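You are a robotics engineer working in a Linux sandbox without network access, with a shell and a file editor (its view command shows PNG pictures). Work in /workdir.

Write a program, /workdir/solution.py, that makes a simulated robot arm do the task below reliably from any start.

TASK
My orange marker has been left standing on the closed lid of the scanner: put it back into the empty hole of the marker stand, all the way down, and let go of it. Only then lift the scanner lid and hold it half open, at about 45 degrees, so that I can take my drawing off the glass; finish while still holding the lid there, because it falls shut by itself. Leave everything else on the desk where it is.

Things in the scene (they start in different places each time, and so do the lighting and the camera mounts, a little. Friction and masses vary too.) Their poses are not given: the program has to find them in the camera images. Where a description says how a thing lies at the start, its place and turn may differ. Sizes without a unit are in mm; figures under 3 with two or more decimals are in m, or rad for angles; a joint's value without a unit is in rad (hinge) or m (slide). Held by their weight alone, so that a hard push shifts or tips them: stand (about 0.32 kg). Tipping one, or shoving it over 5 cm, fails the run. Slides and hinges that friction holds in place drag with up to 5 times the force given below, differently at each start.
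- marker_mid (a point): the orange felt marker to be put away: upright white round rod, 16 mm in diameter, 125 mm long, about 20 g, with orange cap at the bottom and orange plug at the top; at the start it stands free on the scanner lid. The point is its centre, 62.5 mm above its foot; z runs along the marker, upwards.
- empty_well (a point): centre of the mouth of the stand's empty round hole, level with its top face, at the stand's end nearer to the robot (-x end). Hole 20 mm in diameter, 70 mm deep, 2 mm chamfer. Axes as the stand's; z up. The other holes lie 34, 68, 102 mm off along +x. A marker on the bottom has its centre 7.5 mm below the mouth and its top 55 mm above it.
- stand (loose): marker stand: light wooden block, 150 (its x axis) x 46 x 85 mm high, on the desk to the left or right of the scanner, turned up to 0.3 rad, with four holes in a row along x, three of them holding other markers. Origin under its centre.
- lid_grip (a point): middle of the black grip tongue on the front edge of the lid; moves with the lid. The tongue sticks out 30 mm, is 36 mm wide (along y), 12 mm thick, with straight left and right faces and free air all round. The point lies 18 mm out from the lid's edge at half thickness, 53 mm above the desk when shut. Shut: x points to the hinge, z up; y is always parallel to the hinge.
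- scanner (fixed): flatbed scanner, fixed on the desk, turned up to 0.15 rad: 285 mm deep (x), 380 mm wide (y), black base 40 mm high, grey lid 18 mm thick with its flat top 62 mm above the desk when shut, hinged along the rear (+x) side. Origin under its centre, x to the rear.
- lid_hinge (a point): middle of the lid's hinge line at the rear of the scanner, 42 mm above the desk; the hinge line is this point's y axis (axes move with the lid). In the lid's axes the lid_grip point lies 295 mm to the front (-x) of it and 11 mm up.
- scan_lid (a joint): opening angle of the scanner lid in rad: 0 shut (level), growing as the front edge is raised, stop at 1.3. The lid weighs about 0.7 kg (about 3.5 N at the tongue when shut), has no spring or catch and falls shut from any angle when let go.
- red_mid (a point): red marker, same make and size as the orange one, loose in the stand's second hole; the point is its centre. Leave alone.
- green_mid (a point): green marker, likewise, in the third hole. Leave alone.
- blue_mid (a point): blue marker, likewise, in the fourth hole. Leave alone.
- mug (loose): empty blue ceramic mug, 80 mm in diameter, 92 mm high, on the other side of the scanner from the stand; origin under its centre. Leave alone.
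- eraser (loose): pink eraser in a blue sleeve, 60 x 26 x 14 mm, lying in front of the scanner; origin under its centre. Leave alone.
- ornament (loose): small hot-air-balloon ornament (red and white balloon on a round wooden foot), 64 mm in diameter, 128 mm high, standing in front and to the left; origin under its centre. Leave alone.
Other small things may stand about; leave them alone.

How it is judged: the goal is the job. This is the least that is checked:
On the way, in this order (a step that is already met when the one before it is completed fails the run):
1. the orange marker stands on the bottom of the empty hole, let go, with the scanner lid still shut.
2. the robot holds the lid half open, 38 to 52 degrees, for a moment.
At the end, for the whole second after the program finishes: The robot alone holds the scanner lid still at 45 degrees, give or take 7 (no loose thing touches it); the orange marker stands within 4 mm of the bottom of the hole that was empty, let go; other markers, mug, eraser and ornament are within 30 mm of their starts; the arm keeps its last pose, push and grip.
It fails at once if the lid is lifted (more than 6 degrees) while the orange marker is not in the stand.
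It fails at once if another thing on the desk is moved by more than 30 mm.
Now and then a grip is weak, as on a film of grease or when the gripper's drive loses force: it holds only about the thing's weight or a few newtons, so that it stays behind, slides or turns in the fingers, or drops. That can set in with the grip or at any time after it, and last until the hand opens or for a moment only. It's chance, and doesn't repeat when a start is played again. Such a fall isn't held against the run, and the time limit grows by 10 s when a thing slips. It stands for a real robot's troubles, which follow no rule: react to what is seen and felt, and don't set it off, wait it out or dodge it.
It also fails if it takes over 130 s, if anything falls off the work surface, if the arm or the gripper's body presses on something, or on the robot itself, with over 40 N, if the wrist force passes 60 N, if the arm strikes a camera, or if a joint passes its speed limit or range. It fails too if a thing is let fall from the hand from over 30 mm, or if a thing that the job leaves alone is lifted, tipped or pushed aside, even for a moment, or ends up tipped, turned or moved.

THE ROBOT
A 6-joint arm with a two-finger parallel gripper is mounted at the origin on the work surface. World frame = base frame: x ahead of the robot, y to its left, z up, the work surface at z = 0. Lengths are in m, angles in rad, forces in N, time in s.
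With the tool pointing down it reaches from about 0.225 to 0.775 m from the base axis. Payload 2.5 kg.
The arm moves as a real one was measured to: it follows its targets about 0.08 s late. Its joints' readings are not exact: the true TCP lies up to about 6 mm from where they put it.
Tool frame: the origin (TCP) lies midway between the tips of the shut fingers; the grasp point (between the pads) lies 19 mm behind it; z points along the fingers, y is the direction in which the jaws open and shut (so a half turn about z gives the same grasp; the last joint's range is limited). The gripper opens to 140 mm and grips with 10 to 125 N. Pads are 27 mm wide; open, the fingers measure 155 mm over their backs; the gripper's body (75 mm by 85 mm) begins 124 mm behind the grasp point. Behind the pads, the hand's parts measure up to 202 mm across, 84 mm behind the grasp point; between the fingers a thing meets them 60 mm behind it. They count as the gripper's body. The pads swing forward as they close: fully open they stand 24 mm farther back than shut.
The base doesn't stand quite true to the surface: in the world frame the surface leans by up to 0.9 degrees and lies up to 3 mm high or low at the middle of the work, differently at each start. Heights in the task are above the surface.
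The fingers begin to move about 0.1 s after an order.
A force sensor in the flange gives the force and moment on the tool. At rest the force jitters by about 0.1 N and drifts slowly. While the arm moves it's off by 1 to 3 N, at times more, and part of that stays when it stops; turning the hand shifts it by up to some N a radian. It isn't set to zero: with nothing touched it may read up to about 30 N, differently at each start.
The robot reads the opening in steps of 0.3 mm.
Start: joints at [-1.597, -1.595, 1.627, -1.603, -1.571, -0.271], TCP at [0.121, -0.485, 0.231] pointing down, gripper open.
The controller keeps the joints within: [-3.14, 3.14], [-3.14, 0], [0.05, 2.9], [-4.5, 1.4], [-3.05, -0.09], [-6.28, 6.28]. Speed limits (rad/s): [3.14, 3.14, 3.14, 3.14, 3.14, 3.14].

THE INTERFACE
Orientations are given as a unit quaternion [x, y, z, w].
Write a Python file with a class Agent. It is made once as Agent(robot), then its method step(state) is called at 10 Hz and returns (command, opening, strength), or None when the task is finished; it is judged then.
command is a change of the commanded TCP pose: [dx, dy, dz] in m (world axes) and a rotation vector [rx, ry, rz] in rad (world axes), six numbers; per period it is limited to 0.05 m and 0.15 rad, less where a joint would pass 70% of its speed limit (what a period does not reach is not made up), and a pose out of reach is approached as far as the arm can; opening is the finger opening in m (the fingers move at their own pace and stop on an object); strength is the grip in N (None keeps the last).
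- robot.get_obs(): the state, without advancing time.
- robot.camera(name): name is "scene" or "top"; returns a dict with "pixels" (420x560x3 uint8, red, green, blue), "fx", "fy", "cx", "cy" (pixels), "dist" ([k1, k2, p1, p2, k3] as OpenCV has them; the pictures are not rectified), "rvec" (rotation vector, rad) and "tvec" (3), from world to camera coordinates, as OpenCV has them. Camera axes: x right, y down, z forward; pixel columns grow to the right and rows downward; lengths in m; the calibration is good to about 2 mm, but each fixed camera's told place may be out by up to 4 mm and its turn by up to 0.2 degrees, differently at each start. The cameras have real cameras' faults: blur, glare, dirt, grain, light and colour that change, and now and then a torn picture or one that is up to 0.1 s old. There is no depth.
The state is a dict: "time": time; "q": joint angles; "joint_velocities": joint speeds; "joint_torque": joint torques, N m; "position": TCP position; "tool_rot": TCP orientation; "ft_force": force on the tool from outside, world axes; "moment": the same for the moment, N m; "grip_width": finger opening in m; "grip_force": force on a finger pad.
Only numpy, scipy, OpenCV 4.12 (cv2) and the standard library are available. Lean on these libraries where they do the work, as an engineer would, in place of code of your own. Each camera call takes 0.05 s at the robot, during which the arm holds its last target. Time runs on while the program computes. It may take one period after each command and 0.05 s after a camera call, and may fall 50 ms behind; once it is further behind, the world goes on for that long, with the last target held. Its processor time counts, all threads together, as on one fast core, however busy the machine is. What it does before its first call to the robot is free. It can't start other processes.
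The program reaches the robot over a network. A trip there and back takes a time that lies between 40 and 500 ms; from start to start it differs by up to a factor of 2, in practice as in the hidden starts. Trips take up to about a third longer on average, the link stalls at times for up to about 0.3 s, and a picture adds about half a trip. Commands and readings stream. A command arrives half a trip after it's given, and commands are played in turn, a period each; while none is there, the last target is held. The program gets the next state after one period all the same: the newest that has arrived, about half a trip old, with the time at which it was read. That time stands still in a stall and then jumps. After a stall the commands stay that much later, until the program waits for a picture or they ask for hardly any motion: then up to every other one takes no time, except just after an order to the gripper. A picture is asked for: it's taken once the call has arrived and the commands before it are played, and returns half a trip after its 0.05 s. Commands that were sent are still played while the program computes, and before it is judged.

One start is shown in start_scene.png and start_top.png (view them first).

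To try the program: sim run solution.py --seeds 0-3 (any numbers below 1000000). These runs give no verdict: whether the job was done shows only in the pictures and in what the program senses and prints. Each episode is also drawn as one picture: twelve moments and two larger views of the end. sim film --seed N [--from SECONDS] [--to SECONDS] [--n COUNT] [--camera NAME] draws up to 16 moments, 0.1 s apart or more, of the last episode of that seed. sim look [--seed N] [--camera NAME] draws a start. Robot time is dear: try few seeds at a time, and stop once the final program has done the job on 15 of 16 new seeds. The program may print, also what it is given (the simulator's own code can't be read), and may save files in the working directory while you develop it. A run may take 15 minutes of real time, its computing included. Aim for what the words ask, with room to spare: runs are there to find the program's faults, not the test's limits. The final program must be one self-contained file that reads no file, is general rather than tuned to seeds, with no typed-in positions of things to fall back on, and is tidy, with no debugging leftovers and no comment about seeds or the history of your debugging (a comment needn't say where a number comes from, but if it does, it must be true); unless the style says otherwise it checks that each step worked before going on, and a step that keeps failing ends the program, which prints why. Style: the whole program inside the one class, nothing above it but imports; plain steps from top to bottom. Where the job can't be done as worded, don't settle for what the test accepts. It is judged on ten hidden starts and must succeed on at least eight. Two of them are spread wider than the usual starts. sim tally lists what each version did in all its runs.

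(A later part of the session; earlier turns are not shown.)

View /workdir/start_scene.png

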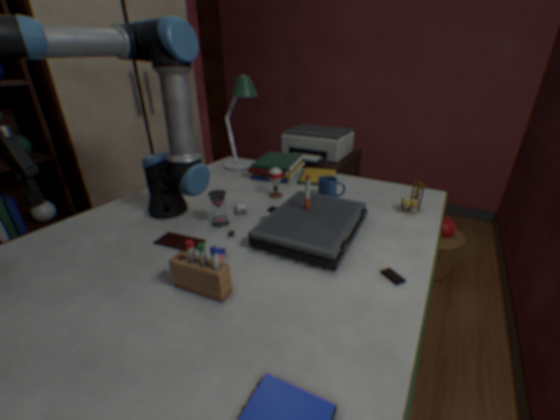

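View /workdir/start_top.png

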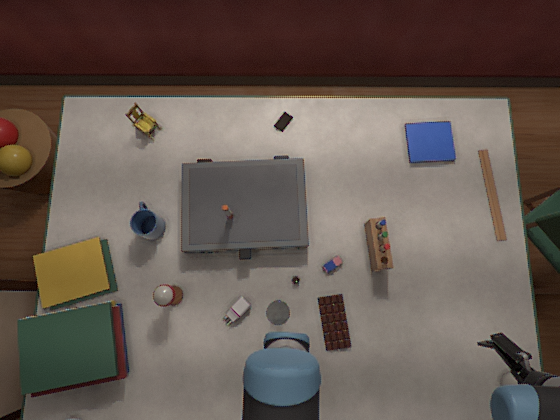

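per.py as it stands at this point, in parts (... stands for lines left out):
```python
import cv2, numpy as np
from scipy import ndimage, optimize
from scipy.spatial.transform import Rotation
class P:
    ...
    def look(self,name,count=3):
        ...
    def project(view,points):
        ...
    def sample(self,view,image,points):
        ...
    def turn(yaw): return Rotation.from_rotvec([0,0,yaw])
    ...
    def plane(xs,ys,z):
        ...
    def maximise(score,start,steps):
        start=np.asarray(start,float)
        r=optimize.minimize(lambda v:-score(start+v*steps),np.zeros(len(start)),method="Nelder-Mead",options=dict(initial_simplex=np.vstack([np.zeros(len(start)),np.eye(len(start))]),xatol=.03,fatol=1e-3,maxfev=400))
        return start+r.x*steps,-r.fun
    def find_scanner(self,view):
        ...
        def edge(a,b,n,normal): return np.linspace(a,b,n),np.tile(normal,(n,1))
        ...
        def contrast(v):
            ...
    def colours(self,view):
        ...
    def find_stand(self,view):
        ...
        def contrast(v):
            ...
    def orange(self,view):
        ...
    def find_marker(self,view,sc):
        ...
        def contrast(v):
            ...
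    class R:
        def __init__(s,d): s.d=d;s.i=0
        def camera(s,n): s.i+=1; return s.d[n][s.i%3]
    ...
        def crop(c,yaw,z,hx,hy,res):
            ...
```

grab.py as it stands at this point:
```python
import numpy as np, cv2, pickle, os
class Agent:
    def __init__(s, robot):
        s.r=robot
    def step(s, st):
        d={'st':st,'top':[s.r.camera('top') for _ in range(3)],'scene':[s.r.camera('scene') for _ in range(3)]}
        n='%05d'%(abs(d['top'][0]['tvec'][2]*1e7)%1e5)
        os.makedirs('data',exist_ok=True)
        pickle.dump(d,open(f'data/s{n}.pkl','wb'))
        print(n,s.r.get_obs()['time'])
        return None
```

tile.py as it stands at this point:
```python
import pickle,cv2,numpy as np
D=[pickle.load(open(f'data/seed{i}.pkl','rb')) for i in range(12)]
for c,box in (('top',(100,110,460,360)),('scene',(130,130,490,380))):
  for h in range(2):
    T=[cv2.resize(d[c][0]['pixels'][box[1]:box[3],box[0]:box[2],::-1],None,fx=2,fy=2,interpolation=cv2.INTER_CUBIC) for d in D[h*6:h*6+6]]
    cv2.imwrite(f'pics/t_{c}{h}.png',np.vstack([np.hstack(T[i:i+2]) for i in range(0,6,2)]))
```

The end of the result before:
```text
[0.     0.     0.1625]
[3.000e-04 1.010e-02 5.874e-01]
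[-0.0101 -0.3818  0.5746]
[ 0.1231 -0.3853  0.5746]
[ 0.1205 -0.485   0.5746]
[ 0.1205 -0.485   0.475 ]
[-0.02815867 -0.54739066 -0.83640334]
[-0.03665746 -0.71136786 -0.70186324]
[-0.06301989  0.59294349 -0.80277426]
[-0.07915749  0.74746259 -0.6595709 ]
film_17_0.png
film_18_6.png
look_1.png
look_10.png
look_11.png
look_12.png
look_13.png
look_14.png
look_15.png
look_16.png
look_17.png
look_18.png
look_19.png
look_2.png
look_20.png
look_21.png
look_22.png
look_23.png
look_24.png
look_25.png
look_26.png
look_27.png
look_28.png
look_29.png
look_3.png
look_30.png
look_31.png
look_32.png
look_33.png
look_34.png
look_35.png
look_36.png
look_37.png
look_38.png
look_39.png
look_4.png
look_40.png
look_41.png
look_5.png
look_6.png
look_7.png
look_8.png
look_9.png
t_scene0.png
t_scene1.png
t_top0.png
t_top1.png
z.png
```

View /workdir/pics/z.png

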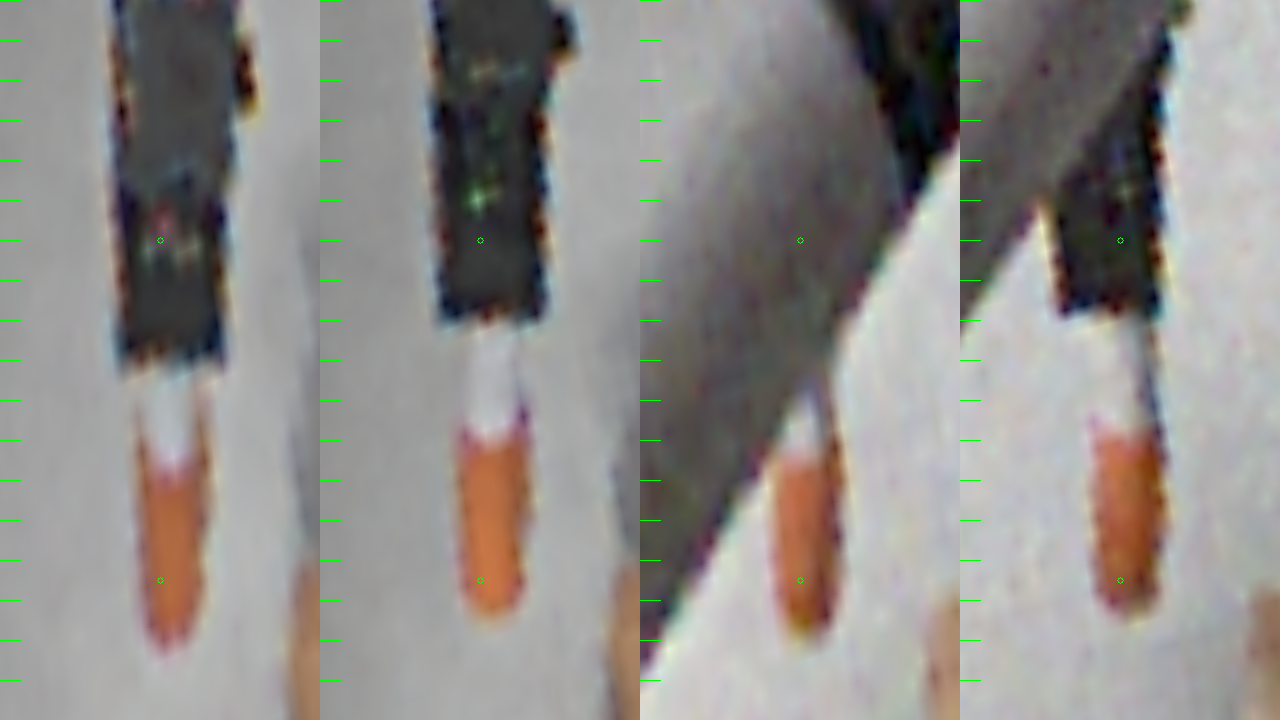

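```bash
cd /workdir; mkdir -p looks; for i in $(seq 2 41); do mv pics/look_$i.png looks/; done; python3 -c "
import cv2,numpy as np
T=[cv2.imread(f'looks/look_{i}.png')[125:365,100:450] for i in range(2,42)]
cv2.imwrite('pics/z.png',np.vstack([np.hstack(T[i:i+5]) for i in range(0,40,5)]))"
```

View /workdir/pics/z.png

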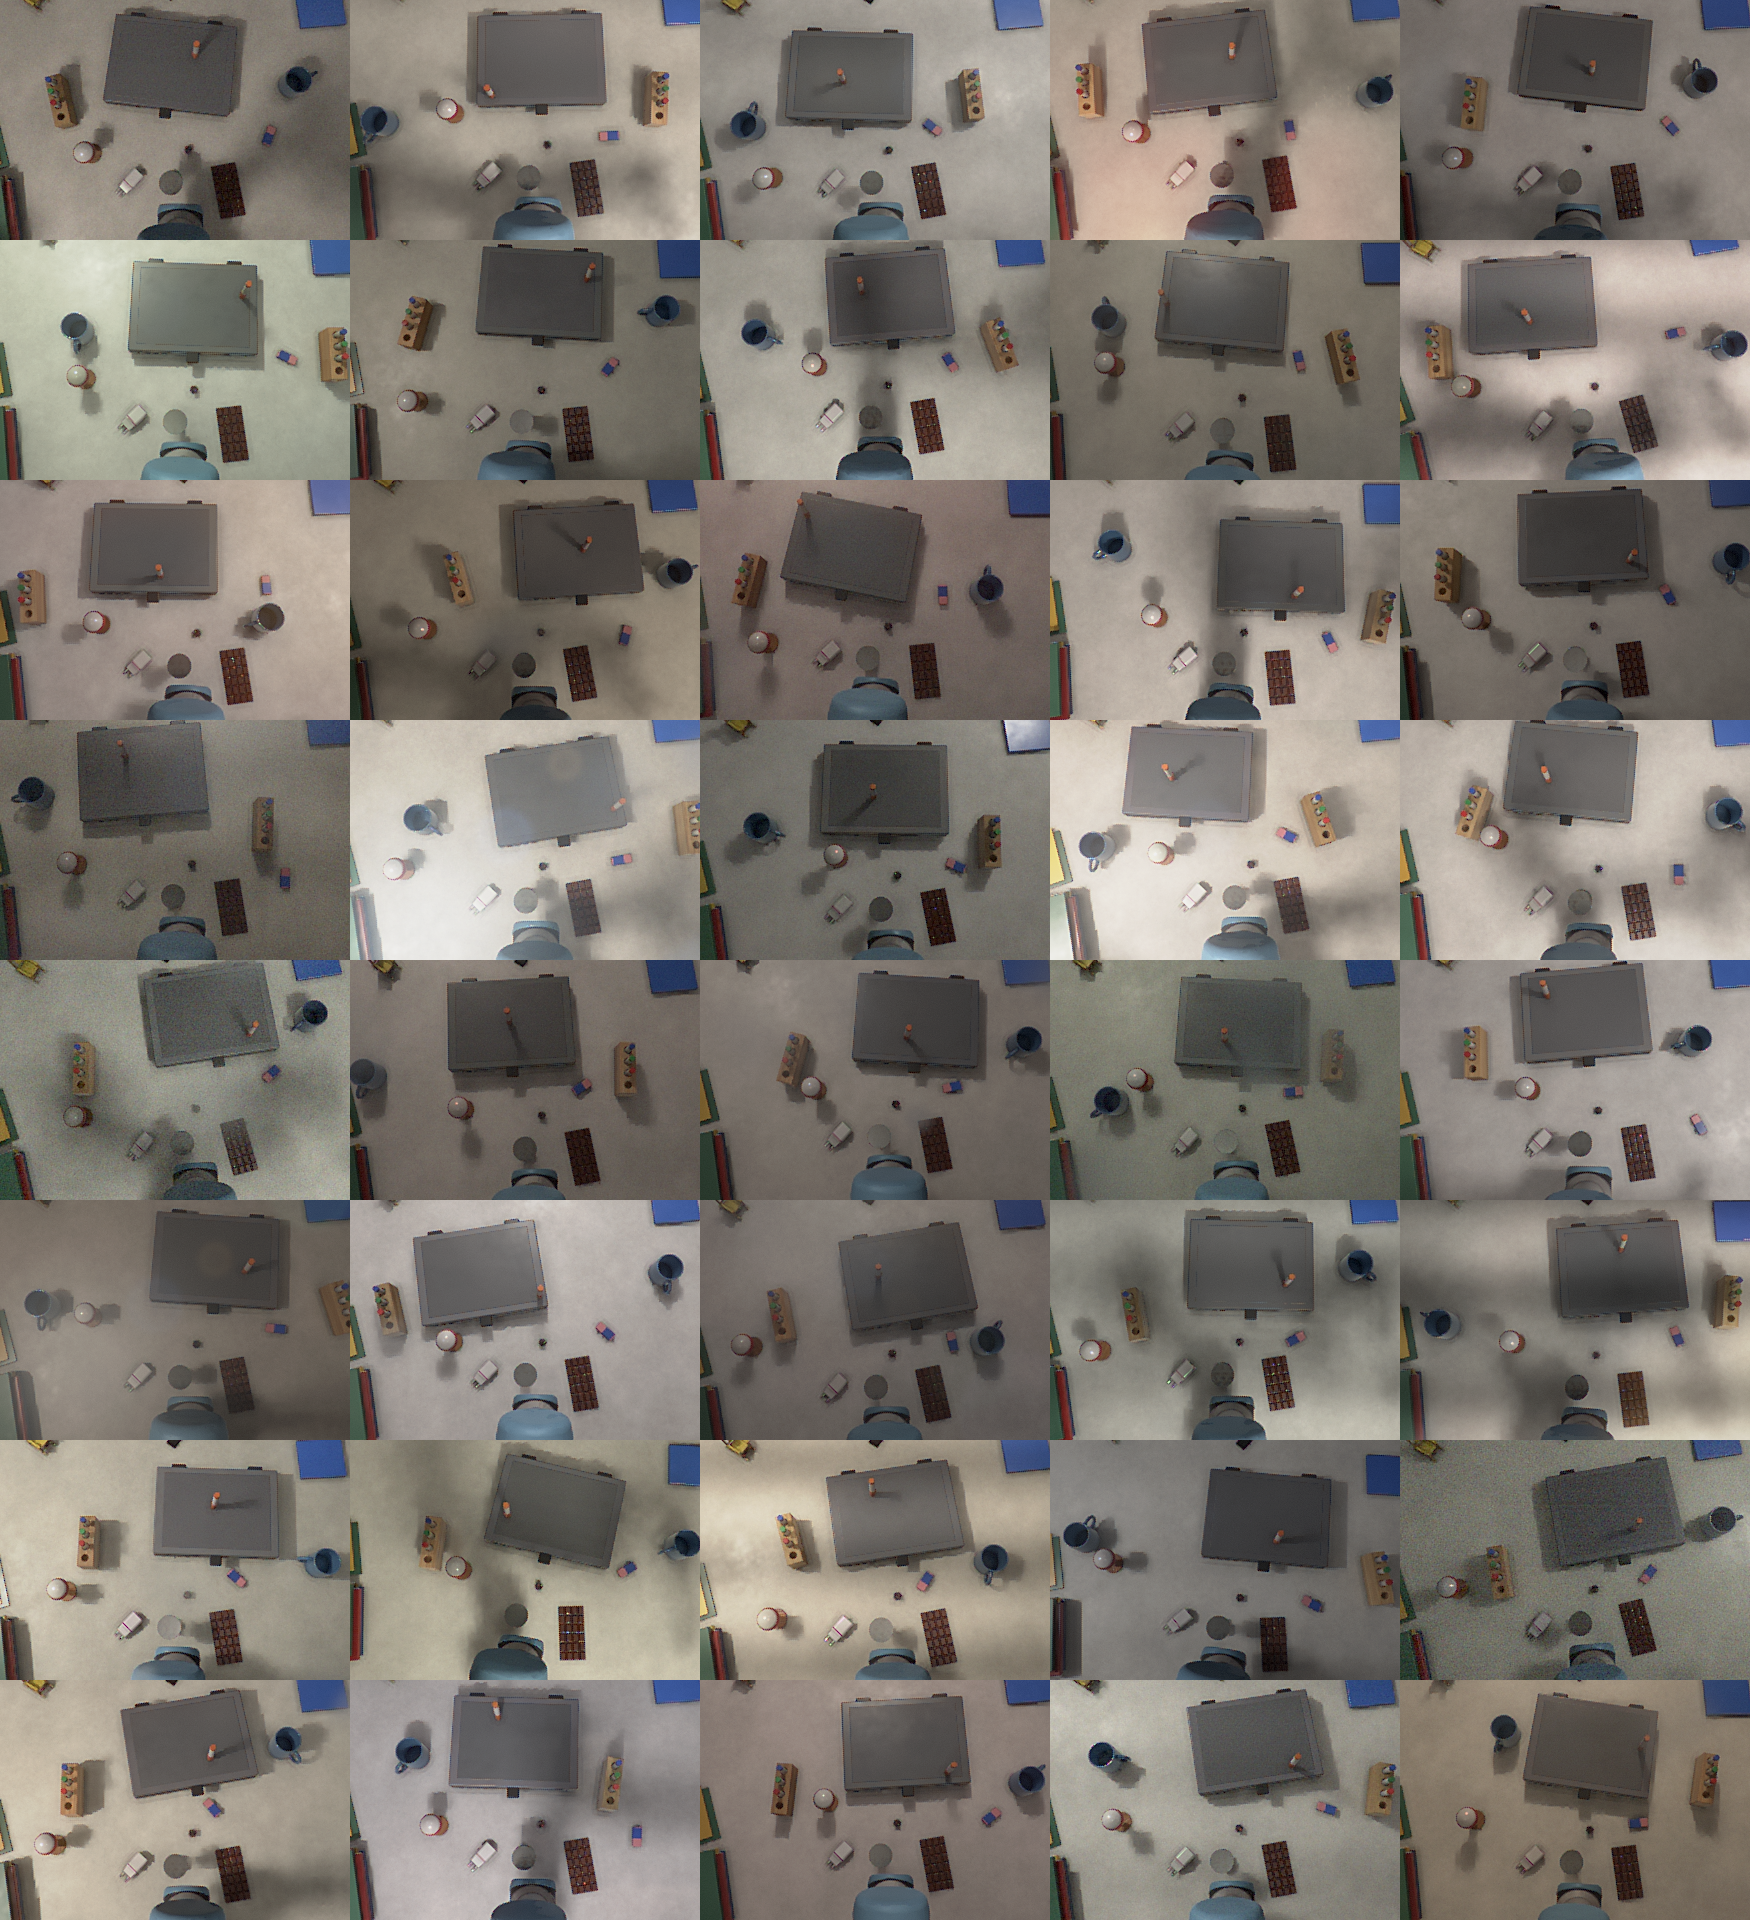

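```bash
cd /workdir; cat > solution.py <<'E'
import itertools
from types import SimpleNamespace

import cv2
import numpy as np
from scipy import ndimage, optimize
from scipy.spatial.transform import Rotation


class Agent:
    """Puts the orange marker into its stand, then holds the scanner lid half open.

    Things are located by the top camera. It and the arm disagree by more than the play
    of the marker in its hole, so the hand shows itself to the camera beside the stand,
    and the difference is taken out. Heights are settled by touch.

    Whatever takes time is a generator that yields one command per period.
    """

    class Failure(Exception):
        """A step cannot be done."""

    UP = np.array([0.0, 0.0, 1.0])

    # The things.
    MARKER_LENGTH = 0.125
    MARKER_RADIUS = 0.008
    CAP_LENGTH = 0.045
    PLUG_LENGTH = 0.008
    STAND_TOP = 0.085
    HOLE_DEPTH = 0.070
    HOLE_PITCH = 0.034
    STOWED_TOP = STAND_TOP - HOLE_DEPTH + MARKER_LENGTH
    LID_TOP = 0.062
    LID_FRONT, LID_REAR, LID_SIDE = 0.018, 0.292, 0.190  # from the grip point
    TONGUE_HEIGHT = 0.053
    TONGUE_WIDTH = 0.036
    HINGE = np.array([0.295, 0.0, -0.011])  # from the grip point

    # The hand.
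    PAD_HALF_WIDTH = 0.0135
    PAD_THICKNESS = 0.0075

    # How the job is done.
    TRIES = 4
    TRAVEL_HEIGHT = 0.27
    MARKER_GRIP = 20.0
    LID_GRIP = 30.0
    TOUCH_FORCE = 5.0
    LID_ANGLE = np.radians(45.5)
    LID_HAND_LEAN = np.radians(20)  # keeps the open lid within reach

    def __init__(self, robot):
        self.robot = robot
        self.state = robot.get_obs()
        self.pos, self.rot = self.measured_pose()  # the commanded pose
        self.home = self.pos, self.rot
        self.opening, self.strength = self.state["grip_width"], self.MARKER_GRIP
        self.offset = np.zeros(3)  # arm minus camera, across the line of sight
        self.rise = 0.0  # height of the desk for the arm
        self.first_view = self.scanner = self.stand = None
        self.steps = self.job()

    def step(self, state):
        self.state = state
        try:
            return next(self.steps, None)
        except self.Failure as why:
            print(f"Stopped at {state['time']:.1f} s: {why}.")
            return None

    # ------------------------------------------------------------------ the job

    def job(self):
        marker = self.survey()
        yield from self.calibrate()
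        yield from self.put_marker_away(marker)
        yield from self.hold_lid_open()
        print("Done: the marker is in its hole and the lid is held half open.")

    def survey(self):
        """Finds the scanner, the stand and the marker, which is returned."""
        for _ in range(self.TRIES):
            self.first_view = view = self.look()
            self.scanner = self.find_scanner(view)
            self.stand = self.find_stand(view)
            marker = self.scanner and self.find_standing_marker(view, view.orange, True)
            if self.stand and marker:
                self.clutter = self.orange_clutter(view, marker)
                return marker
        missing = "scanner" if not self.scanner else "marker" if self.stand else "stand"
        raise self.Failure(f"the {missing} cannot be found")

    def calibrate(self):
        """Shows the shut fingers to the camera to learn how the two disagree."""
        self.opening = 0.0
        for pose in self.show_poses(None):
            yield from self.move(*pose)
            if self.measure_hand(self.look()):
                return
        raise self.Failure("the camera cannot make out the fingers")

    def put_marker_away(self, marker):
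        for _ in range(self.TRIES):
            hold = yield from self.pick_up(marker)
            if hold:
                yield from self.insert(hold)
                if (yield from self.check_stowed()):
                    return
            print("The marker has slipped: looking for it.")
            marker = yield from self.find_marker_again()
        raise self.Failure("the marker keeps slipping out of the hand")

    def hold_lid_open(self):
        for _ in range(self.TRIES):
            if (yield from self.grip_tongue()) and (yield from self.raise_lid()):
                return
            print("The lid is not held: taking it again.")
            yield from self.open_hand(self.TONGUE_WIDTH + 0.024)
            yield from self.move(self.above(self.pos))
        raise self.Failure("the lid cannot be held")

    # --------------------------------------------------------------- the marker

    def pick_up(self, marker):
        """Lifts the marker. Returns how it sits in the hand, or None if it does not.

        A hold is the marker's foot in tool axes and the lean of the hand that sets the
        marker upright.
        """
        foot = self.for_arm(marker.foot)
        standing = marker.axis[2] > 0.5
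        self.opening = 0.060 if standing else 0.040
        if standing:
            lean, rot = 0.0, self.hand(self.stand.yaw)
            grasp = foot + 0.088 * self.UP
            yield from self.move(self.above(grasp), rot, settle=False)
            yield from self.move(grasp, speed=0.15)
        else:
            grasp = foot + 0.095 * marker.axis
            lean, rot = self.lying_grasp(grasp, marker.axis)
            yield from self.move(self.above(grasp), self.hand(0.0), settle=False)
            yield from self.move(grasp + 0.15 * self.UP, rot, settle=False)
            yield from self.move(grasp + 0.030 * self.UP, speed=0.12)
            touched = yield from self.feel(grasp - 0.015 * self.UP, 0.002)
            if not touched or self.pos[2] > grasp[2] + 0.012:
                raise self.Failure("the fingers cannot get down to the fallen marker")
            yield from self.move(self.pos + 0.002 * self.UP)
        hold = SimpleNamespace(foot=rot.inv().apply(foot - self.pos), lean=lean,
                               foot_height=foot[2] if standing else None)

        if not (yield from self.close_hand(2 * self.MARKER_RADIUS, self.MARKER_GRIP)):
            yield from self.open_hand(0.060)
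        yield from self.move(self.above(self.pos), speed=0.15)
        if not self.has_marker():
            return None
        if not standing:
            yield from self.move(self.pos, self.hand(0.0), settle=False)
        return hold

    def lying_grasp(self, grasp, axis):
        """A hand turn, slanting over the plug end, from which a lying marker can be stood up."""
        for lean in np.radians([60, 45]):
            rot = self.hand(np.arctan2(axis[1], axis[0]), lean - np.pi / 2)
            poses = [(grasp, rot), (grasp + 0.15 * self.UP, rot),
                     (self.stand.hole, self.hand(self.stand.yaw, lean))]
            if all(self.skeleton(*pose) is not None for pose in poses):
                return lean, rot
        raise self.Failure("the fallen marker lies where the hand cannot take it")

    def insert(self, hold):
        """Sets the marker on the bottom of the hole and lets go, unless it slips first."""
        for _ in range(2):
            yield from self.inspect(hold)
            if self.has_marker() and (yield from self.enter_hole(hold)):
                yield from self.lower_to_bottom(hold)
                break
            if not self.has_marker():
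                break
            yield from self.move(self.above(self.pos), speed=0.15)
        else:
            raise self.Failure("the marker does not go into the hole")
        yield from self.open_hand(0.036)
        yield from self.move(self.above(self.pos), speed=0.15, settle=False)

    def inspect(self, hold):
        """Shows the held marker to the camera and corrects the hold by what is seen."""
        for pose in self.show_poses(hold):
            yield from self.move(*pose)
            view = self.look()
            if not self.has_marker():
                return
            if self.measure_hand(view) and self.measure_hold(view, hold):
                self.stand = self.find_hole(view, self.stand.hole, self.stand.yaw) or self.stand
                return
        raise self.Failure("the camera cannot make out the marker in the hand")

    def enter_hole(self, hold):
        """Feels for the hole, around the place where it is seen. True once the foot is in."""
        rot = self.hand(self.stand.yaw, hold.lean)
        reach = rot.apply(hold.foot)
        outward = np.arctan2(*(self.stand.hole - self.first_view.eye)[1::-1])
        shifts = [np.zeros(3)] + [
            self.turn(outward + np.radians(angle)).apply([radius, 0, 0])
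            for radius, angles in ((0.003, (0, 180, 60, 240, 120, 300)), (0.0055, (0, 180, 90, 270)))
            for angle in angles]

        mouth = self.for_arm(self.stand.hole)
        yield from self.move(mouth - reach + 0.085 * self.UP, rot, settle=False)
        margin = 0.012  # doubt about the height of the mouth
        while shifts and self.has_marker():
            level = mouth + shifts.pop(0) - reach
            yield from self.move(level + margin * self.UP, speed=0.12)
            if not (yield from self.feel(level - (margin + 0.003) * self.UP, 0.0015)):
                return True
            if margin > 0.01:
                # The first miss tells the height, and with it the place on the line of sight.
                self.rise = self.pos[2] + reach[2] - self.STAND_TOP
                before, mouth = mouth, self.for_arm(self.stand.hole)
                margin = 0.003
                if np.linalg.norm((mouth - before)[:2]) > 0.001:
                    shifts.insert(0, np.zeros(3))
            yield from self.move(self.pos + margin * self.UP, settle=False)
        return False

    def lower_to_bottom(self, hold):
        bottom = self.STAND_TOP - self.HOLE_DEPTH + self.rise - self.rot.apply(hold.foot)[2]
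        goal = np.array([*self.pos[:2], bottom])
        if not (yield from self.feel(goal + 0.012 * self.UP, 0.005)):
            yield from self.feel(goal - 0.010 * self.UP, 0.0015)
        if self.has_marker() and self.pos[2] > bottom + 0.022:
            raise self.Failure("the marker sticks part of the way down the hole")

    def check_stowed(self):
        """True if the camera sees the marker's top where it belongs, with the hand away."""
        for pose in self.show_poses(None):
            yield from self.move(*pose)
            view = self.look()
            if self.sees_stowed(view):
                return True
            if self.find_hole(view, self.stand.hole, self.stand.yaw):
                break
        return False

    def find_marker_again(self):
        """Clears the view and finds the marker, standing or fallen, once it is at rest."""
        yield from self.move(self.above(self.home[0]), self.home[1])
        last = None
        for _ in range(2 * self.TRIES):
            view = self.look()
            fresh = view.orange - self.clutter
            marker = (self.find_lying_marker(view, fresh)
                      or self.find_standing_marker(view, fresh, False))
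            if marker and last and np.linalg.norm(marker.foot - last.foot) < 0.003:
                return marker
            last = marker
        raise self.Failure("the marker has slipped and cannot be found at rest")

    def has_marker(self):
        return self.holds(2 * self.MARKER_RADIUS)

    # ------------------------------------------------------------------ the lid

    def grip_tongue(self):
        """Takes the tongue by its sides, with the pads clear of the lid's edge."""
        rot = self.hand(self.scanner.yaw, self.LID_HAND_LEAN)
        grasp = (self.for_arm(self.scanner.grip) + self.turn(self.scanner.yaw).apply([-0.007, 0, 0])
                 + rot.apply([0, 0, 0.019]))
        self.opening = self.TONGUE_WIDTH + 0.024
        yield from self.move(self.above(grasp), rot, settle=False)
        yield from self.move(grasp + 0.040 * self.UP, speed=0.2)
        if (yield from self.feel(grasp, 0.004)):
            yield from self.move(self.above(self.pos), speed=0.15)
            yield from self.calibrate()
            self.scanner = self.find_scanner(self.look()) or self.scanner
            return False
        self.free_force = self.state["ft_force"]
        return (yield from self.close_hand(self.TONGUE_WIDTH, self.LID_GRIP))

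    def raise_lid(self):
        """Swings the hand about the hinge, giving way to strain. True if the lid stays held."""
        axes = self.turn(self.scanner.yaw)
        hinge = self.for_arm(self.scanner.grip) + axes.apply(self.HINGE)
        lever, start = self.pos - hinge, self.rot
        swing = self.LID_ANGLE * self.ease(70)
        for angle in np.concatenate([np.zeros(5), swing, np.full(25, self.LID_ANGLE)]):
            if not self.holds(self.TONGUE_WIDTH):
                return False
            turn = Rotation.from_rotvec(axes.apply([0, angle, 0]))
            force = self.state["ft_force"] - self.free_force
            if np.linalg.norm(force) > 40:
                raise self.Failure("the lid resists being opened")
            strain = (turn * axes).inv().apply(force) * [1, 1, 0]
            strain -= np.clip(strain, -3, 3)
            hinge = hinge + 1e-5 * (turn * axes).apply(strain)
            yield from self.send(hinge + turn.apply(lever), turn * start)
        return self.holds(self.TONGUE_WIDTH)

    # ------------------------------------------------------------------- moving

    def send(self, pos, rot):
        command = np.r_[pos - self.pos, (rot * self.rot.inv()).as_rotvec()]
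        self.pos, self.rot = pos, rot
        yield command, self.opening, self.strength

    def wait_until(self, condition, periods):
        for _ in range(periods):
            yield from self.send(self.pos, self.rot)
            if condition():
                return True
        return False

    def move(self, pos, rot=None, speed=0.35, settle=True):
        """Moves along a straight line and, if asked to, makes sure that the arm got there."""
        rot = self.rot if rot is None else rot
        for _ in range(2):
            start, turned = self.pos, self.rot
            spin = (rot * turned.inv()).as_rotvec()
            seconds = 1.5 * max(np.linalg.norm(pos - start) / speed, np.linalg.norm(spin) / 0.9)
            for part in self.ease(int(10 * seconds) + 2):
                yield from self.send(start + part * (pos - start),
                                     Rotation.from_rotvec(part * spin) * turned)
            if not settle or (yield from self.wait_until(self.arrived, 25)):
                return
            self.pos, self.rot = self.measured_pose()
        raise self.Failure(f"the arm cannot get to {np.round(pos, 3)}")

    def feel(self, goal, lead):
        """Creeps to the goal. Stops on a touch, eases off and returns True.

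        The command is never more than `lead` ahead of the last reading, which bounds the
        force of a touch however slow the link is.
        """
        way = self.unit(goal - self.pos)
        free = self.state["ft_force"]
        for _ in range(300):
            here = self.state["position"]
            if (free - self.state["ft_force"]) @ way > self.TOUCH_FORCE:
                yield from self.send(self.pos + ((here - self.pos) @ way - 0.0003) * way, self.rot)
                return True
            if (goal - here) @ way < 0.0003:
                return False
            stride = min(lead - (self.pos - here) @ way, lead / 3, (goal - self.pos) @ way)
            yield from self.send(self.pos + max(stride, 0.0) * way, self.rot)
        raise self.Failure("the arm does not follow its commands")

    def close_hand(self, width, strength):
        """Grips. True if something of this width is held firmly."""
        self.opening, self.strength = 0.0, strength
        yield from self.wait_until(
            lambda: self.state["grip_width"] < width + 0.001 and self.state["grip_force"] > 2
            or self.state["grip_width"] < 0.003, 20)
        yield from self.wait_until(lambda: False, 3)
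        return self.holds(width) and self.state["grip_force"] > strength / 2

    def open_hand(self, opening):
        self.opening = opening
        if not (yield from self.wait_until(lambda: self.state["grip_width"] > opening - 0.004, 30)):
            raise self.Failure("the fingers do not open")

    def holds(self, width):
        return abs(self.state["grip_width"] - width) < 0.005

    def arrived(self):
        pos, rot = self.measured_pose()
        return (np.linalg.norm(pos - self.pos) < 0.0005 and (rot * self.rot.inv()).magnitude() < 0.004
                and np.abs(self.state["joint_velocities"]).max() < 0.01)

    def measured_pose(self):
        return np.array(self.state["position"]), Rotation.from_quat(self.state["tool_rot"])

    # ----------------------------------------------------------------- geometry

    @staticmethod
    def unit(vector):
        return vector / np.linalg.norm(vector, axis=-1, keepdims=True)

    @staticmethod
    def ease(periods):
        part = np.arange(1, periods + 1) / periods
        return part * part * (3 - 2 * part)

    @staticmethod
    def turn(yaw):
        return Rotation.from_rotvec([0, 0, yaw])

    @staticmethod
    def hand(yaw, lean=0.0):
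        """Pointing down, jaws across the yaw direction, the wrist leaning back against it."""
        return Rotation.from_euler("xyz", [np.pi, -lean, yaw])

    @staticmethod
    def marker_axis(lean):
        """From foot to top, in tool axes."""
        return np.array([np.sin(lean), 0.0, -np.cos(lean)])

    def above(self, point):
        return np.array([point[0], point[1], self.TRAVEL_HEIGHT])

    def for_arm(self, point):
        """Where the arm has to go to meet a point that the camera has located."""
        sight = point - self.first_view.eye
        return point + self.offset + sight * (self.rise - self.offset[2]) / sight[2]

    def support_height(self, points):
        """The lid's top for points over the lid, else the desk."""
        x, y, _ = self.turn(-self.scanner.yaw).apply(points - self.scanner.grip).T
        return self.LID_TOP * ((x > self.LID_FRONT) & (x < self.LID_REAR) & (abs(y) < self.LID_SIDE))

    def skeleton(self, pos, rot):
        """The bends of a UR5e arm from shoulder to palm; None if the pose is awkward for it."""
        upper, fore, aside = 0.425, 0.3922, 0.1333
        shoulder, tool = 0.1625 * self.UP, rot.apply(self.UP)
        wrist = pos - 0.3434 * tool
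        radius = np.hypot(*wrist[:2])
        if radius < 0.2:
            return None
        left = self.turn(np.arctan2(wrist[1], wrist[0]) - np.arcsin(aside / radius)).apply([0, 1, 0])
        knuckle = wrist + 0.0997 * self.unit(np.cross(left, tool))
        chord = knuckle - aside * left - shoulder
        span = np.linalg.norm(chord)
        if not 0.2 < span < 0.80 or abs(left @ tool) > 0.93:
            return None
        bend = np.arccos((upper ** 2 + span ** 2 - fore ** 2) / (2 * upper * span))
        elbow = shoulder + Rotation.from_rotvec(-bend * left).apply(chord) * upper / span
        return np.array([shoulder + aside * left, elbow + aside * left, elbow,
                         shoulder + chord, knuckle, wrist, pos - 0.14 * tool])

    def show_poses(self, hold):
        """A few poses, best first, in which the camera sees the hole and the side of a finger,
        with the marker if one is held, against plain desk."""
        view, hole = self.first_view, self.stand.hole
        shown = [[0, 0, -0.015], [0, 0, 0.015]]
        if hold:
            shown += [hold.foot + part * self.marker_axis(hold.lean) for part in (-0.01, 0.02, 0.05)]
        patch = np.array([np.add(point, [x, 0, 0]) for point in shown for x in np.linspace(-0.025, 0.025, 5)])
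        backdrop = cv2.GaussianBlur(view.rgb, (0, 0), 2)
        to_hole = self.unit(view.eye - hole)
        on_line = hole + to_hole * (self.TRAVEL_HEIGHT - hole[2]) / to_hole[2]

        options = []
        steps = np.arange(-0.15, 0.151, 0.03)
        for dx, dy, twist in itertools.product(steps, steps, (0.0, -0.4, 0.4)):
            pos = on_line + [dx, dy, 0]
            sight = self.unit(view.eye - pos)
            across = np.array([np.cos(twist), np.sin(twist), 0])
            x = self.unit(across - (across @ sight) * sight)
            z = -self.unit(sight + np.sign(hole[1]) * np.cross(sight, x))
            axes = np.column_stack([x, np.cross(z, x), z])
            colours = self.sample(view, backdrop, patch @ axes.T + pos)
            cost = (np.linalg.norm(sight - to_hole) + 0.05 * abs(twist)
                    + 0.6 * np.ptp(colours) + 0.3 * max(0.8 - colours.min(), 0))
            options.append((cost, pos, axes))

        chosen = []
        for _, pos, axes in sorted(options, key=lambda option: option[0]):
            if any(np.linalg.norm(pos - other) < 0.04 for other in chosen):
                continue
            rot = Rotation.from_matrix(axes)
            arm = self.skeleton(pos, rot)
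            if (arm is not None and self.in_sight(rot.apply(shown) + pos, arm[:-1])
                    and self.in_sight([hole, hole + 0.055 * self.UP], arm)):
                chosen.append(pos)
                yield pos, rot
                if len(chosen) == 3:
                    return

    def in_sight(self, points, arm):
        """True if no part of the arm comes between the camera and the points."""
        eye = self.first_view.eye
        body = np.linspace(arm[:-1], arm[1:], 12).reshape(-1, 3) - eye
        sights = self.unit(np.array(points) - eye)
        return np.linalg.norm(np.cross(body[:, None], sights), axis=-1).min() > 0.07

    # ------------------------------------------------------------------- seeing

    def look(self):
        """The median of three top pictures, scaled so that the lit desk is white."""
        shots = [self.robot.camera("top") for _ in range(3)]
        self.state = self.robot.get_obs()
        lens = shots[0]
        matrix = np.array([[lens["fx"], 0, lens["cx"]], [0, lens["fy"], lens["cy"]], [0, 0, 1]])
        axes = Rotation.from_rotvec(np.array(lens["rvec"])).as_matrix()
        view = SimpleNamespace(projection=matrix @ np.c_[axes, lens["tvec"]], eye=-axes.T @ lens["tvec"])
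        desk = np.mgrid[0.25:0.85:30j, -0.5:0.5:30j, 0:0:1j].reshape(3, -1).T
        frames = []
        for shot in shots:
            frame = cv2.undistort(shot["pixels"].astype(np.float32), matrix, np.array(lens["dist"]))
            colours = self.sample(view, frame, desk)
            light = colours.sum(1)
            frames.append(frame / np.maximum(np.median(colours[light >= np.median(light)], axis=0), 1))
        view.rgb = np.median(frames, axis=0)
        red, green, blue = cv2.split(cv2.GaussianBlur(view.rgb, (0, 0), 0.6))
        view.grey = (red + green + blue) / 3
        view.orange = (red - (green + blue) / 2) / (3 * view.grey + 0.15)
        return view

    @staticmethod
    def pixels(view, points):
        image = points @ view.projection[:, :3].T + view.projection[:, 3]
        return (image[..., :2] / image[..., 2:]).astype(np.float32)

    def sample(self, view, image, points):
        """The image's values at a list or a grid of points in space."""
        where = self.pixels(view, points)
        if where.ndim == 2:
            return self.sample(view, image, points[None])[0]
        return cv2.remap(image, where, None, cv2.INTER_LINEAR, borderMode=cv2.BORDER_REPLICATE)

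    def desk_grid(self, cell, height):
        grid = np.mgrid[0.15:1.05:cell, -0.7:0.7:cell, height:height:1j]
        return np.moveaxis(grid[..., 0], 0, -1)

    def fit(self, view, image, outline, ranges):
        """Places an outline so that the image is highest inside it against outside.

        outline(*values) gives points and outward normals; ranges gives (least, most, step)
        for each value. Returns the values and the contrast.
        """
        def loss(values):
            points, normals = outline(*values)
            inside, outside = self.sample(view, image, np.stack([points - 0.0028 * normals,
                                                                 points + 0.0028 * normals]))
            return float(np.mean(outside - inside))

        start = optimize.brute(loss, [slice(a, b + step / 2, step) for a, b, step in ranges], finish=None)
        steps = np.array(ranges)[:, 2]
        simplex = np.vstack([np.zeros(len(steps)), np.eye(len(steps)) / 2])
        best = optimize.minimize(lambda v: loss(start + v * steps), simplex[0], method="Nelder-Mead",
                                 options={"initial_simplex": simplex, "xatol": 0.02})
        return start + best.x * steps, -best.fun

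    def rod_outline(self, view, end, inward, length, closed):
        """Outline of the piece of marker that runs inward from one of its ends."""
        sight = self.unit(end - view.eye)
        side = self.unit(np.cross(sight, inward))
        along = np.cross(side, sight)
        angles = np.linspace(0, np.pi, 9)[:, None]
        rim = np.cos(angles) * side + np.sin(angles) * np.cross(inward, side) * np.sign(sight @ inward)
        facing = np.cos(angles) * side - np.sin(angles) * along
        stem = end + np.linspace(0, length, 2 + int(length / 0.01))[1:-1, None] * inward
        radius = self.MARKER_RADIUS
        points = [end + radius * rim, stem + radius * side, stem - radius * side]
        normals = [facing, np.tile(side, (len(stem), 1)), np.tile(-side, (len(stem), 1))]
        if closed:
            points.append(end + length * inward - radius * rim)
            normals.append(-facing)
        return np.vstack(points), np.vstack(normals)

    def find_scanner(self, view):
        """Fits the dark outline of the lid and its tongue. Gives the grip point and the yaw."""
        top, side, half = self.LID_TOP, self.LID_SIDE, self.TONGUE_WIDTH / 2
        edges = [([self.LID_REAR, -0.09, top], [self.LID_REAR, 0.09, top], [1, 0, 0], 20),
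                 ([-0.012, -0.013, 0.047], [-0.012, 0.013, 0.047], [-1, 0, 0], 16)]
        for s in (1, -1):
            edges += [([0.03, s * side, top], [0.28, s * side, top], [0, s, 0], 30),
                      ([-0.008, s * half, 0.055], [0.004, s * half, 0.055], [0, s, 0], 8)]
        points = np.vstack([np.linspace(a, b, count) for a, b, _, count in edges])
        normals = np.vstack([np.tile(normal, (count, 1)) for _, _, normal, count in edges])

        def outline(x, y, yaw):
            turn = self.turn(yaw)
            return turn.apply(points) + [x, y, 0], turn.apply(normals)

        cell = 0.004
        grid = self.desk_grid(cell, top)
        shade = self.sample(view, np.log(view.grey + 0.05), grid)
        slopes = cv2.merge([np.tanh(cv2.Sobel(shade, -1, d, 1 - d) / 2) for d in (0, 1)])
        found = []
        for yaw in np.arange(-0.4, 0.41, 0.02):
            places, facing = outline(0, 0, yaw)
            corner = places[:, :2].min(0)
            cells = np.round((places[:, :2] - corner) / cell).astype(int)
            template = np.zeros((*cells.max(0) + 1, 2), np.float32)
            np.add.at(template, tuple(cells.T), facing[:, :2])
            _, score, _, (j, i) = cv2.minMaxLoc(cv2.matchTemplate(slopes, template, cv2.TM_CCORR))
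            found.append((score, *(grid[i, j, :2] - corner), yaw))
        _, x, y, yaw = max(found)
        (x, y, yaw), contrast = self.fit(view, -view.grey, outline, [
            (x - cell, x + cell, cell), (y - cell, y + cell, cell), (yaw - 0.02, yaw + 0.02, 0.02)])
        if contrast < 0.08:
            return None
        return SimpleNamespace(grip=np.array([x, y, self.TONGUE_HEIGHT]), yaw=yaw)

    def find_stand(self, view):
        """Finds the row of a red, a green and a blue marker top, and the hole before them."""
        cell = 0.002
        grid = self.desk_grid(cell, self.STOWED_TOP)
        red, green, blue = cv2.split(self.sample(view, view.rgb, grid))
        spots = []
        for tint in (red - green - abs(green - blue) / 2, green - np.maximum(red, blue),
                     blue - np.maximum(red, green)):
            tint = tint / (red + green + blue + 0.15)
            spots.append(np.maximum(cv2.GaussianBlur(tint, (0, 0), 2) - cv2.GaussianBlur(tint, (0, 0), 7), 0))
        found = []
        for yaw in np.arange(-0.7, 0.71, 0.04):
            pitch = self.HOLE_PITCH / cell * np.array([np.sin(yaw), np.cos(yaw)])
            row = np.prod([cv2.warpAffine(spot, np.c_[np.eye(2), -k * pitch], spot.shape[::-1])
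                           for k, spot in enumerate(spots)], axis=0)
            _, score, _, (j, i) = cv2.minMaxLoc(row)
            found.append((np.cbrt(score), i, j, yaw))
        score, i, j, yaw = max(found)
        if score < 0.03:
            return None
        return self.find_hole(view, grid[i, j] - self.turn(yaw).apply([self.HOLE_PITCH, 0, 0]), yaw)

    def find_hole(self, view, near, yaw):
        """Fits the dark mouth of the empty hole. Gives its centre and the stand's yaw."""
        angles = np.linspace(0, 2 * np.pi, 32, endpoint=False)
        ring = np.c_[np.cos(angles), np.sin(angles), np.zeros(32)]
        shade = np.log(view.rgb[..., :2].mean(2) + 0.2)
        (x, y), contrast = self.fit(view, -shade, lambda x, y: (0.0107 * ring + [x, y, self.STAND_TOP], ring),
                                    [(v - 0.006, v + 0.006, 0.003) for v in near[:2]])
        if contrast < 0.15:
            return None
        return SimpleNamespace(hole=np.array([x, y, self.STAND_TOP]), yaw=yaw)

    def fit_plug(self, view, top, scope):
        """Fits the orange top of an upright marker. Gives its centre and the contrast."""
        tint = view.rgb[..., 0] - view.rgb[..., 1:].mean(2)
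        (x, y), contrast = self.fit(
            view, tint,
            lambda x, y: self.rod_outline(view, np.array([x, y, top[2]]), -self.UP, self.PLUG_LENGTH / 2, True),
            [(v - scope, v + scope, 0.002) for v in top[:2]])
        return np.array([x, y, top[2]]), contrast

    def find_standing_marker(self, view, orange, on_lid_only):
        """Looks for an orange plug with an orange cap under it. Gives the foot and the axis."""
        grid = self.desk_grid(0.003, 0.0)
        grid[..., 2] = self.support_height(grid.reshape(-1, 3)).reshape(grid.shape[:2])
        smooth = cv2.GaussianBlur(orange, (0, 0), 1)
        plug, cap = (self.sample(view, smooth, grid + height * self.UP) for height in (0.122, 0.012))
        score = plug + 2 * np.minimum(plug, cap)
        if on_lid_only:
            score *= grid[..., 2] > 0
        foot = grid.reshape(-1, 3)[score.argmax()]
        top, contrast = self.fit_plug(view, foot + self.MARKER_LENGTH * self.UP, 0.006)
        if score.max() < 0.12 or contrast < 0.08:
            return None
        return SimpleNamespace(foot=top - self.MARKER_LENGTH * self.UP, axis=self.UP)

    def orange_clutter(self, view, marker):
        """What looks orange in the picture without being the marker."""
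        clutter = ndimage.maximum_filter(np.maximum(view.orange, 0), 3)
        foot, top = np.round(self.pixels(view, marker.foot + np.outer([0, self.MARKER_LENGTH], self.UP)))
        return cv2.line(clutter, foot.astype(int).tolist(), top.astype(int).tolist(), 0, 13)

    def find_lying_marker(self, view, orange):
        """Looks for cap, white barrel and plug in a level line. Gives the foot and the axis."""
        grid = self.desk_grid(0.003, self.MARKER_RADIUS).reshape(-1, 3)
        grid[:, 2] += self.support_height(grid)
        smooth = cv2.GaussianBlur(orange, (0, 0), 0.8)
        # Each place is tried as the marker's middle, at every yaw.
        seen = self.sample(view, ndimage.maximum_filter(smooth, 41), grid.reshape(20, -1, 3)).ravel()
        middles = grid[seen > 0.08][:30000]
        if not len(middles):
            return None
        found = []
        for yaw in np.arange(-np.pi, np.pi, 0.08):
            axis = self.turn(yaw).apply([1, 0, 0])
            spots = np.array([-0.056, -0.041, -0.026, 0.0, 0.02, 0.04, 0.058])[:, None, None]
            tint = self.sample(view, smooth, middles + spots * axis)
            score = np.minimum(tint[:3].min(0), 1.5 * tint[6]) - np.maximum(tint[3:6].max(0), 0)
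            found.append((score.max(), *middles[score.argmax()], yaw))
        score, x, y, z, yaw = max(found)
        if score < 0.05:
            return None

        def outline(x, y, yaw):
            axis = self.turn(yaw).apply([1, 0, 0])
            middle, half = np.array([x, y, z]), self.MARKER_LENGTH / 2
            cap = self.rod_outline(view, middle - half * axis, axis, self.CAP_LENGTH, False)
            plug = self.rod_outline(view, middle + half * axis, -axis, self.PLUG_LENGTH, False)
            return np.vstack([cap[0], plug[0]]), np.vstack([cap[1], plug[1]])

        (x, y, yaw), _ = self.fit(view, view.orange, outline, [
            (x - 0.003, x + 0.003, 0.003), (y - 0.003, y + 0.003, 0.003), (yaw - 0.06, yaw + 0.06, 0.06)])
        axis = self.turn(yaw).apply([1, 0, 0])
        return SimpleNamespace(foot=np.array([x, y, z]) - self.MARKER_LENGTH / 2 * axis, axis=axis)

    def sees_stowed(self, view):
        """True if a new orange spot shows where the top of a marker in the hole belongs."""
        stowed = np.array([*self.stand.hole[:2], self.STOWED_TOP])
        top, _ = self.fit_plug(view, stowed, 0.006)
        now, before = (self.sample(v, v.orange, top[None])[0] for v in (view, self.first_view))
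        return now - before > 0.05 and np.linalg.norm(top - stowed) < 0.009

    def measure_hand(self, view):
        """Fits the outline of the fingertip that faces the camera, and updates the offset."""
        pos, rot = self.measured_pose()
        sight = self.unit(pos - view.eye)
        across, _, forward = rot.as_matrix().T
        onward = self.unit(forward - (forward @ sight) * sight)
        back = -np.sign(rot.inv().apply(sight)[1]) * (self.state["grip_width"] / 2 + self.PAD_THICKNESS)
        half = self.PAD_HALF_WIDTH
        points = pos + rot.apply(np.vstack([
            np.linspace([-half + 0.003, back, 0], [half - 0.003, back, 0], 10),
            np.linspace([half, back, -0.004], [half, back, -0.022], 6),
            np.linspace([-half, back, -0.004], [-half, back, -0.022], 6)]))
        normals = np.repeat([onward, across, -across], [10, 6, 6], axis=0)
        (a, b), contrast = self.fit(view, -view.grey, lambda a, b: (points + a * across + b * onward, normals),
                                    [(-0.018, 0.018, 0.003)] * 2)
        if contrast < 0.12:
            return False
        self.offset = -(a * across + b * onward)
        return True

    def measure_hold(self, view, hold):
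        """Fits the cap of the held marker, which may have slid or turned between the pads."""
        pos, rot = self.measured_pose()
        axes = rot.as_matrix()

        def placed(slide, aside, turn):
            swing = Rotation.from_rotvec([0, -turn, 0])
            foot = swing.apply(hold.foot - slide * self.marker_axis(hold.lean)
                               + aside * self.marker_axis(hold.lean + np.pi / 2))
            return foot, self.marker_axis(hold.lean + turn)

        def outline(*values):
            foot, axis = placed(*values)
            return self.rod_outline(view, pos - self.offset + axes @ foot, axes @ axis, self.CAP_LENGTH, False)

        values, contrast = self.fit(view, view.orange, outline,
                                    [(-0.016, 0.036, 0.004), (-0.012, 0.012, 0.004), (-0.6, 0.6, 0.12)])
        if contrast < 0.06:
            return False
        slide, _, turn = values
        hold.foot = placed(*values)[0]
        if abs(turn) > 0.05:
            hold.lean += turn
        elif hold.foot_height is not None and abs(slide) < 0.012:
            # Not slipped, so the length that sticks out tells how high the marker stood.
            self.rise -= slide
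        hold.foot_height = None
        return True
E
cat > mkdev.py <<'E'
import sys
src=open('solution.py').read().replace('class Agent:','class Base:')
src+='''
import pickle, os, sys
np.set_printoptions(precision=4,suppress=True,linewidth=200)
class Dev(Base):
    def __init__(s,robot):
        s.log=[];s.views=[];s.fits=[];super().__init__(robot)
    def say(s,*a): print('%5.1f'%s.state['time'],*a)
    def step(s,st):
        try: r=super().step(st)
        except Exception:
            s.dump(); raise
        g=s.steps;names=[]
        while g is not None and hasattr(g,'gi_code'): names.append(g.gi_code.co_name); g=g.gi_yieldfrom
        s.log.append(('/'.join(names[1:-1]),st,s.pos.copy(),s.rot.as_quat()))
        if r is None: s.dump()
        return r
    def dump(s):
        n='%05d'%(abs(s.first_view.eye[2]*1e7)%1e5); print('file',n)
        os.makedirs('data',exist_ok=True)
        for t,st,v in s.views: v.rgb=v.rgb.astype(np.float16); del v.grey,v.orange
        pickle.dump((s.log,s.views,s.fits,s.scanner,s.stand),open('data/r'+n+'.pkl','wb'))
    def look(s):
        v=super().look(); s.views.append((sys._getframe(1).f_code.co_name,s.state,v)); return v
    def fit(s,view,image,outline,ranges):
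        r=super().fit(view,image,outline,ranges); n=sys._getframe(1).f_code.co_name
        s.say(n,r[0]*1e3 if n.startswith('measure') else r[0],'%.2f'%r[1]); s.fits.append((n,len(s.views)-1,outline(*r[0])[0])); return r
    def feel(s,goal,lead):
        t=s.state['time'];r=yield from super().feel(goal,lead)
        s.say('feel',sys._getframe(1).f_code.co_name,r,s.pos,'left %.1f rise %.1f dt %.1f'%((s.pos[2]-goal[2])*1e3,s.rise*1e3,s.state['time']-t)); return r
    def close_hand(s,w,f):
        r=yield from super().close_hand(w,f); s.say('close',r,s.state['grip_width'],round(s.state['grip_force'],1)); return r
'''
src+=open(sys.argv[1]).read() if len(sys.argv)>1 else 'class Agent(Dev): pass\n'
open('dev.py','w').write(src)
E
cat > off.py <<'E'
import pickle,time,numpy as np,cv2,sys
from dev import *
class R:
    def __init__(s,d): s.d=d;s.i=0
    def get_obs(s): return s.d['st']
    def camera(s,n): s.i+=1; return s.d[n][s.i%3]
for i in range(12):
    a=Agent(R(pickle.load(open(f'data/seed{i}.pkl','rb'))));t=time.time()
    m=a.survey();t1=time.time()
    for h in (None,SimpleNamespace(foot=np.array([0,0,.088]),lean=0),SimpleNamespace(foot=-.095*a.marker_axis(1.05),lean=1.05)):
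        print('   ',[(p-a.stand.hole)[:2].round(2).tolist()+[round(r.as_euler('xyz')[2],2).item()] for p,r in a.show_poses(h)])
    print(i,t1-t,(time.time()-t1)/3)
E
python3 mkdev.py; python3 off.py
```

```text
  0.0 find_scanner [ 0.4391  0.0185 -0.1486] 0.23
  0.0 find_hole [ 0.4075 -0.311 ] 0.55
  0.0 fit_plug [0.5697 0.1701] 0.43
    [[-0.08, 0.05, 0.01], [-0.02, -0.04, 0.03], [-0.08, 0.11, -0.38]]
    [[-0.08, 0.05, 0.01], [-0.08, -0.01, 0.01], [-0.11, 0.08, 0.0]]
    [[-0.02, -0.04, -0.34], [0.01, -0.07, -0.32], [0.07, -0.07, 0.07]]
0 0.35937047004699707 0.03267168998718262
  0.0 find_scanner [ 0.4613 -0.0147  0.1315] 0.26
  0.0 find_hole [ 0.4393 -0.4071] 0.57
  0.0 fit_plug [0.7052 0.0319] 0.39
    [[-0.05, 0.01, 0.04], [0.04, -0.02, 0.07], [0.01, 0.01, 0.06]]
    [[-0.08, -0.02, 0.03], [-0.05, -0.05, 0.04], [0.01, -0.05, 0.06]]
    [[-0.02, 0.01, 0.05], [0.01, -0.02, 0.06], [-0.05, -0.02, 0.04]]
1 0.33341550827026367 0.03112681706746419
  0.0 find_scanner [ 0.4586  0.0232 -0.1201] 0.31
  0.0 find_hole [ 0.4325 -0.295 ] 0.69
  0.0 fit_plug [ 0.5408 -0.1212] 0.42
    [[-0.11, 0.05, 0.01], [-0.11, -0.01, 0.01], [-0.14, 0.02, 0.0]]
    [[-0.11, 0.02, 0.01], [-0.11, -0.04, 0.01], [-0.14, -0.01, 0.0]]
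    [[-0.11, 0.02, 0.01], [-0.11, 0.08, 0.01], [-0.08, -0.04, -0.34]]
2 0.3585834503173828 0.032026211420694985
  0.0 find_scanner [0.4278 0.0233 0.0243] 0.16
  0.0 find_hole [ 0.4441 -0.2892] 0.69
  0.0 fit_plug [0.5613 0.064 ] 0.40
    [[-0.09, 0.11, -0.38], [0.06, -0.04, 0.07], [-0.15, 0.05, 0.0]]
    [[-0.15, 0.02, 0.01], [0.12, 0.05, 0.07], [-0.12, 0.11, -0.38]]
    [[-0.15, 0.05, 0.0], [0.09, 0.08, 0.06], [-0.09, -0.07, 0.03]]
3 0.3521389961242676 0.03225406010945638
  0.0 find_scanner [ 0.4587 -0.0589 -0.1253] 0.25
  0.0 find_hole [ 0.435  -0.4135] 0.65
  0.0 fit_plug [0.5841 0.0118] 0.38
    [[0.04, 0.01, 0.07], [-0.11, 0.07, 0.01], [-0.11, -0.05, 0.01]]
    [[-0.14, 0.16, 0.0], [-0.14, 0.1, 0.0], [-0.14, 0.04, 0.0]]
    [[-0.14, 0.07, 0.0], [-0.11, 0.04, 0.36], [-0.14, 0.13, 0.0]]
4 0.34917402267456055 0.0313870906829834
  0.0 find_scanner [ 0.4205 -0.0691 -0.0721] 0.23
  0.0 find_hole [0.3657 0.2316] 0.60
  0.0 fit_plug [0.5957 0.0166] 0.39
    [[-0.07, -0.04, 0.38], [-0.1, -0.01, 0.39], [0.05, 0.05, 0.35]]
    [[-0.1, -0.01, 0.39], [0.11, 0.02, 0.35], [-0.1, 0.05, 0.38]]
    [[-0.07, -0.01, 0.38], [-0.1, -0.04, 0.39], [-0.1, 0.02, 0.38]]
5 0.38464999198913574 0.03560447692871094
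  0.0 find_scanner [ 0.451  -0.004  -0.0372] 0.28
  0.0 find_hole [0.462  0.3615] 0.66
  0.0 fit_plug [0.5117 0.1304] 0.41
    [[-0.02, 0.0, 0.33], [-0.08, -0.03, 0.35], [0.04, 0.0, 0.32]]
    [[-0.11, 0.0, 0.35], [0.01, 0.06, 0.3], [-0.05, 0.03, 0.32]]
    [[-0.05, 0.0, 0.33], [-0.08, -0.03, 0.35], [-0.02, 0.03, 0.32]]
6 0.3692159652709961 0.03439227739969889
  0.0 find_scanner [ 0.4411  0.0818 -0.0809] 0.22
  0.0 find_hole [ 0.4313 -0.3336] 0.63
  0.0 fit_plug [0.5645 0.0434] 0.37
    [[-0.03, -0.01, 0.05], [0.03, -0.01, 0.07], [0.0, -0.04, 0.06]]
    [[0.0, -0.07, 0.06], [-0.06, -0.07, 0.04], [0.06, -0.04, 0.08]]
    [[-0.03, -0.01, 0.4], [0.0, -0.04, 0.06], [-0.06, -0.04, 0.04]]
7 0.36821937561035156 0.03173621495564779
  0.0 find_scanner [0.4307 0.0441 0.088 ] 0.20
  0.0 find_hole [0.4479 0.3368] 0.61
  0.0 fit_plug [0.5675 0.0869] 0.39
    [[0.04, 0.04, 0.32], [-0.02, 0.01, 0.34], [0.07, 0.07, 0.31]]
    [[0.04, 0.1, 0.3], [-0.14, -0.02, 0.37], [0.1, 0.1, 0.29]]
    [[0.04, 0.07, 0.31], [-0.08, -0.02, 0.36], [-0.05, 0.01, 0.34]]
8 0.35213208198547363 0.03354914983113607
  0.0 find_scanner [ 0.4388 -0.1166  0.0789] 0.22
  0.0 find_hole [0.419  0.2709] 0.64
  0.0 fit_plug [ 0.5432 -0.0851] 0.38
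    [[-0.05, -0.01, 0.37], [0.01, 0.02, 0.35], [-0.02, 0.05, 0.35]]
    [[-0.05, 0.05, 0.35], [-0.08, -0.13, 0.39], [0.01, 0.08, 0.34]]
    [[0.01, 0.05, 0.34], [0.04, 0.08, 0.33], [-0.02, 0.08, 0.34]]
9 0.36675238609313965 0.03480362892150879
  0.0 find_scanner [ 0.4851 -0.0346 -0.1128] 0.22
  0.0 find_hole [ 0.4298 -0.3527] 0.64
  0.0 fit_plug [0.6358 0.046 ] 0.44
    [[-0.02, -0.01, 0.03], [-0.05, -0.04, 0.02], [-0.08, -0.01, 0.01]]
    [[-0.11, -0.07, 0.0], [-0.08, -0.04, 0.01], [-0.05, 0.2, -0.39]]
    [[-0.02, -0.04, 0.03], [0.01, -0.01, 0.39], [-0.05, -0.07, 0.02]]
10 0.3288118839263916 0.029463688532511394
  0.0 find_scanner [ 0.4297 -0.0224 -0.1371] 0.18
  0.0 find_hole [0.4123 0.3265] 0.40
  0.0 fit_plug [ 0.4831 -0.0285] 0.29
    [[-0.02, 0.01, 0.34], [-0.05, -0.02, 0.35], [-0.05, 0.04, 0.34]]
    [[-0.14, 0.01, 0.36], [-0.02, 0.07, 0.32], [-0.08, 0.04, 0.34]]
    [[-0.05, 0.01, 0.34], [-0.02, 0.04, 0.33], [-0.14, -0.05, 0.37]]
11 0.3069939613342285 0.03323523203531901
```

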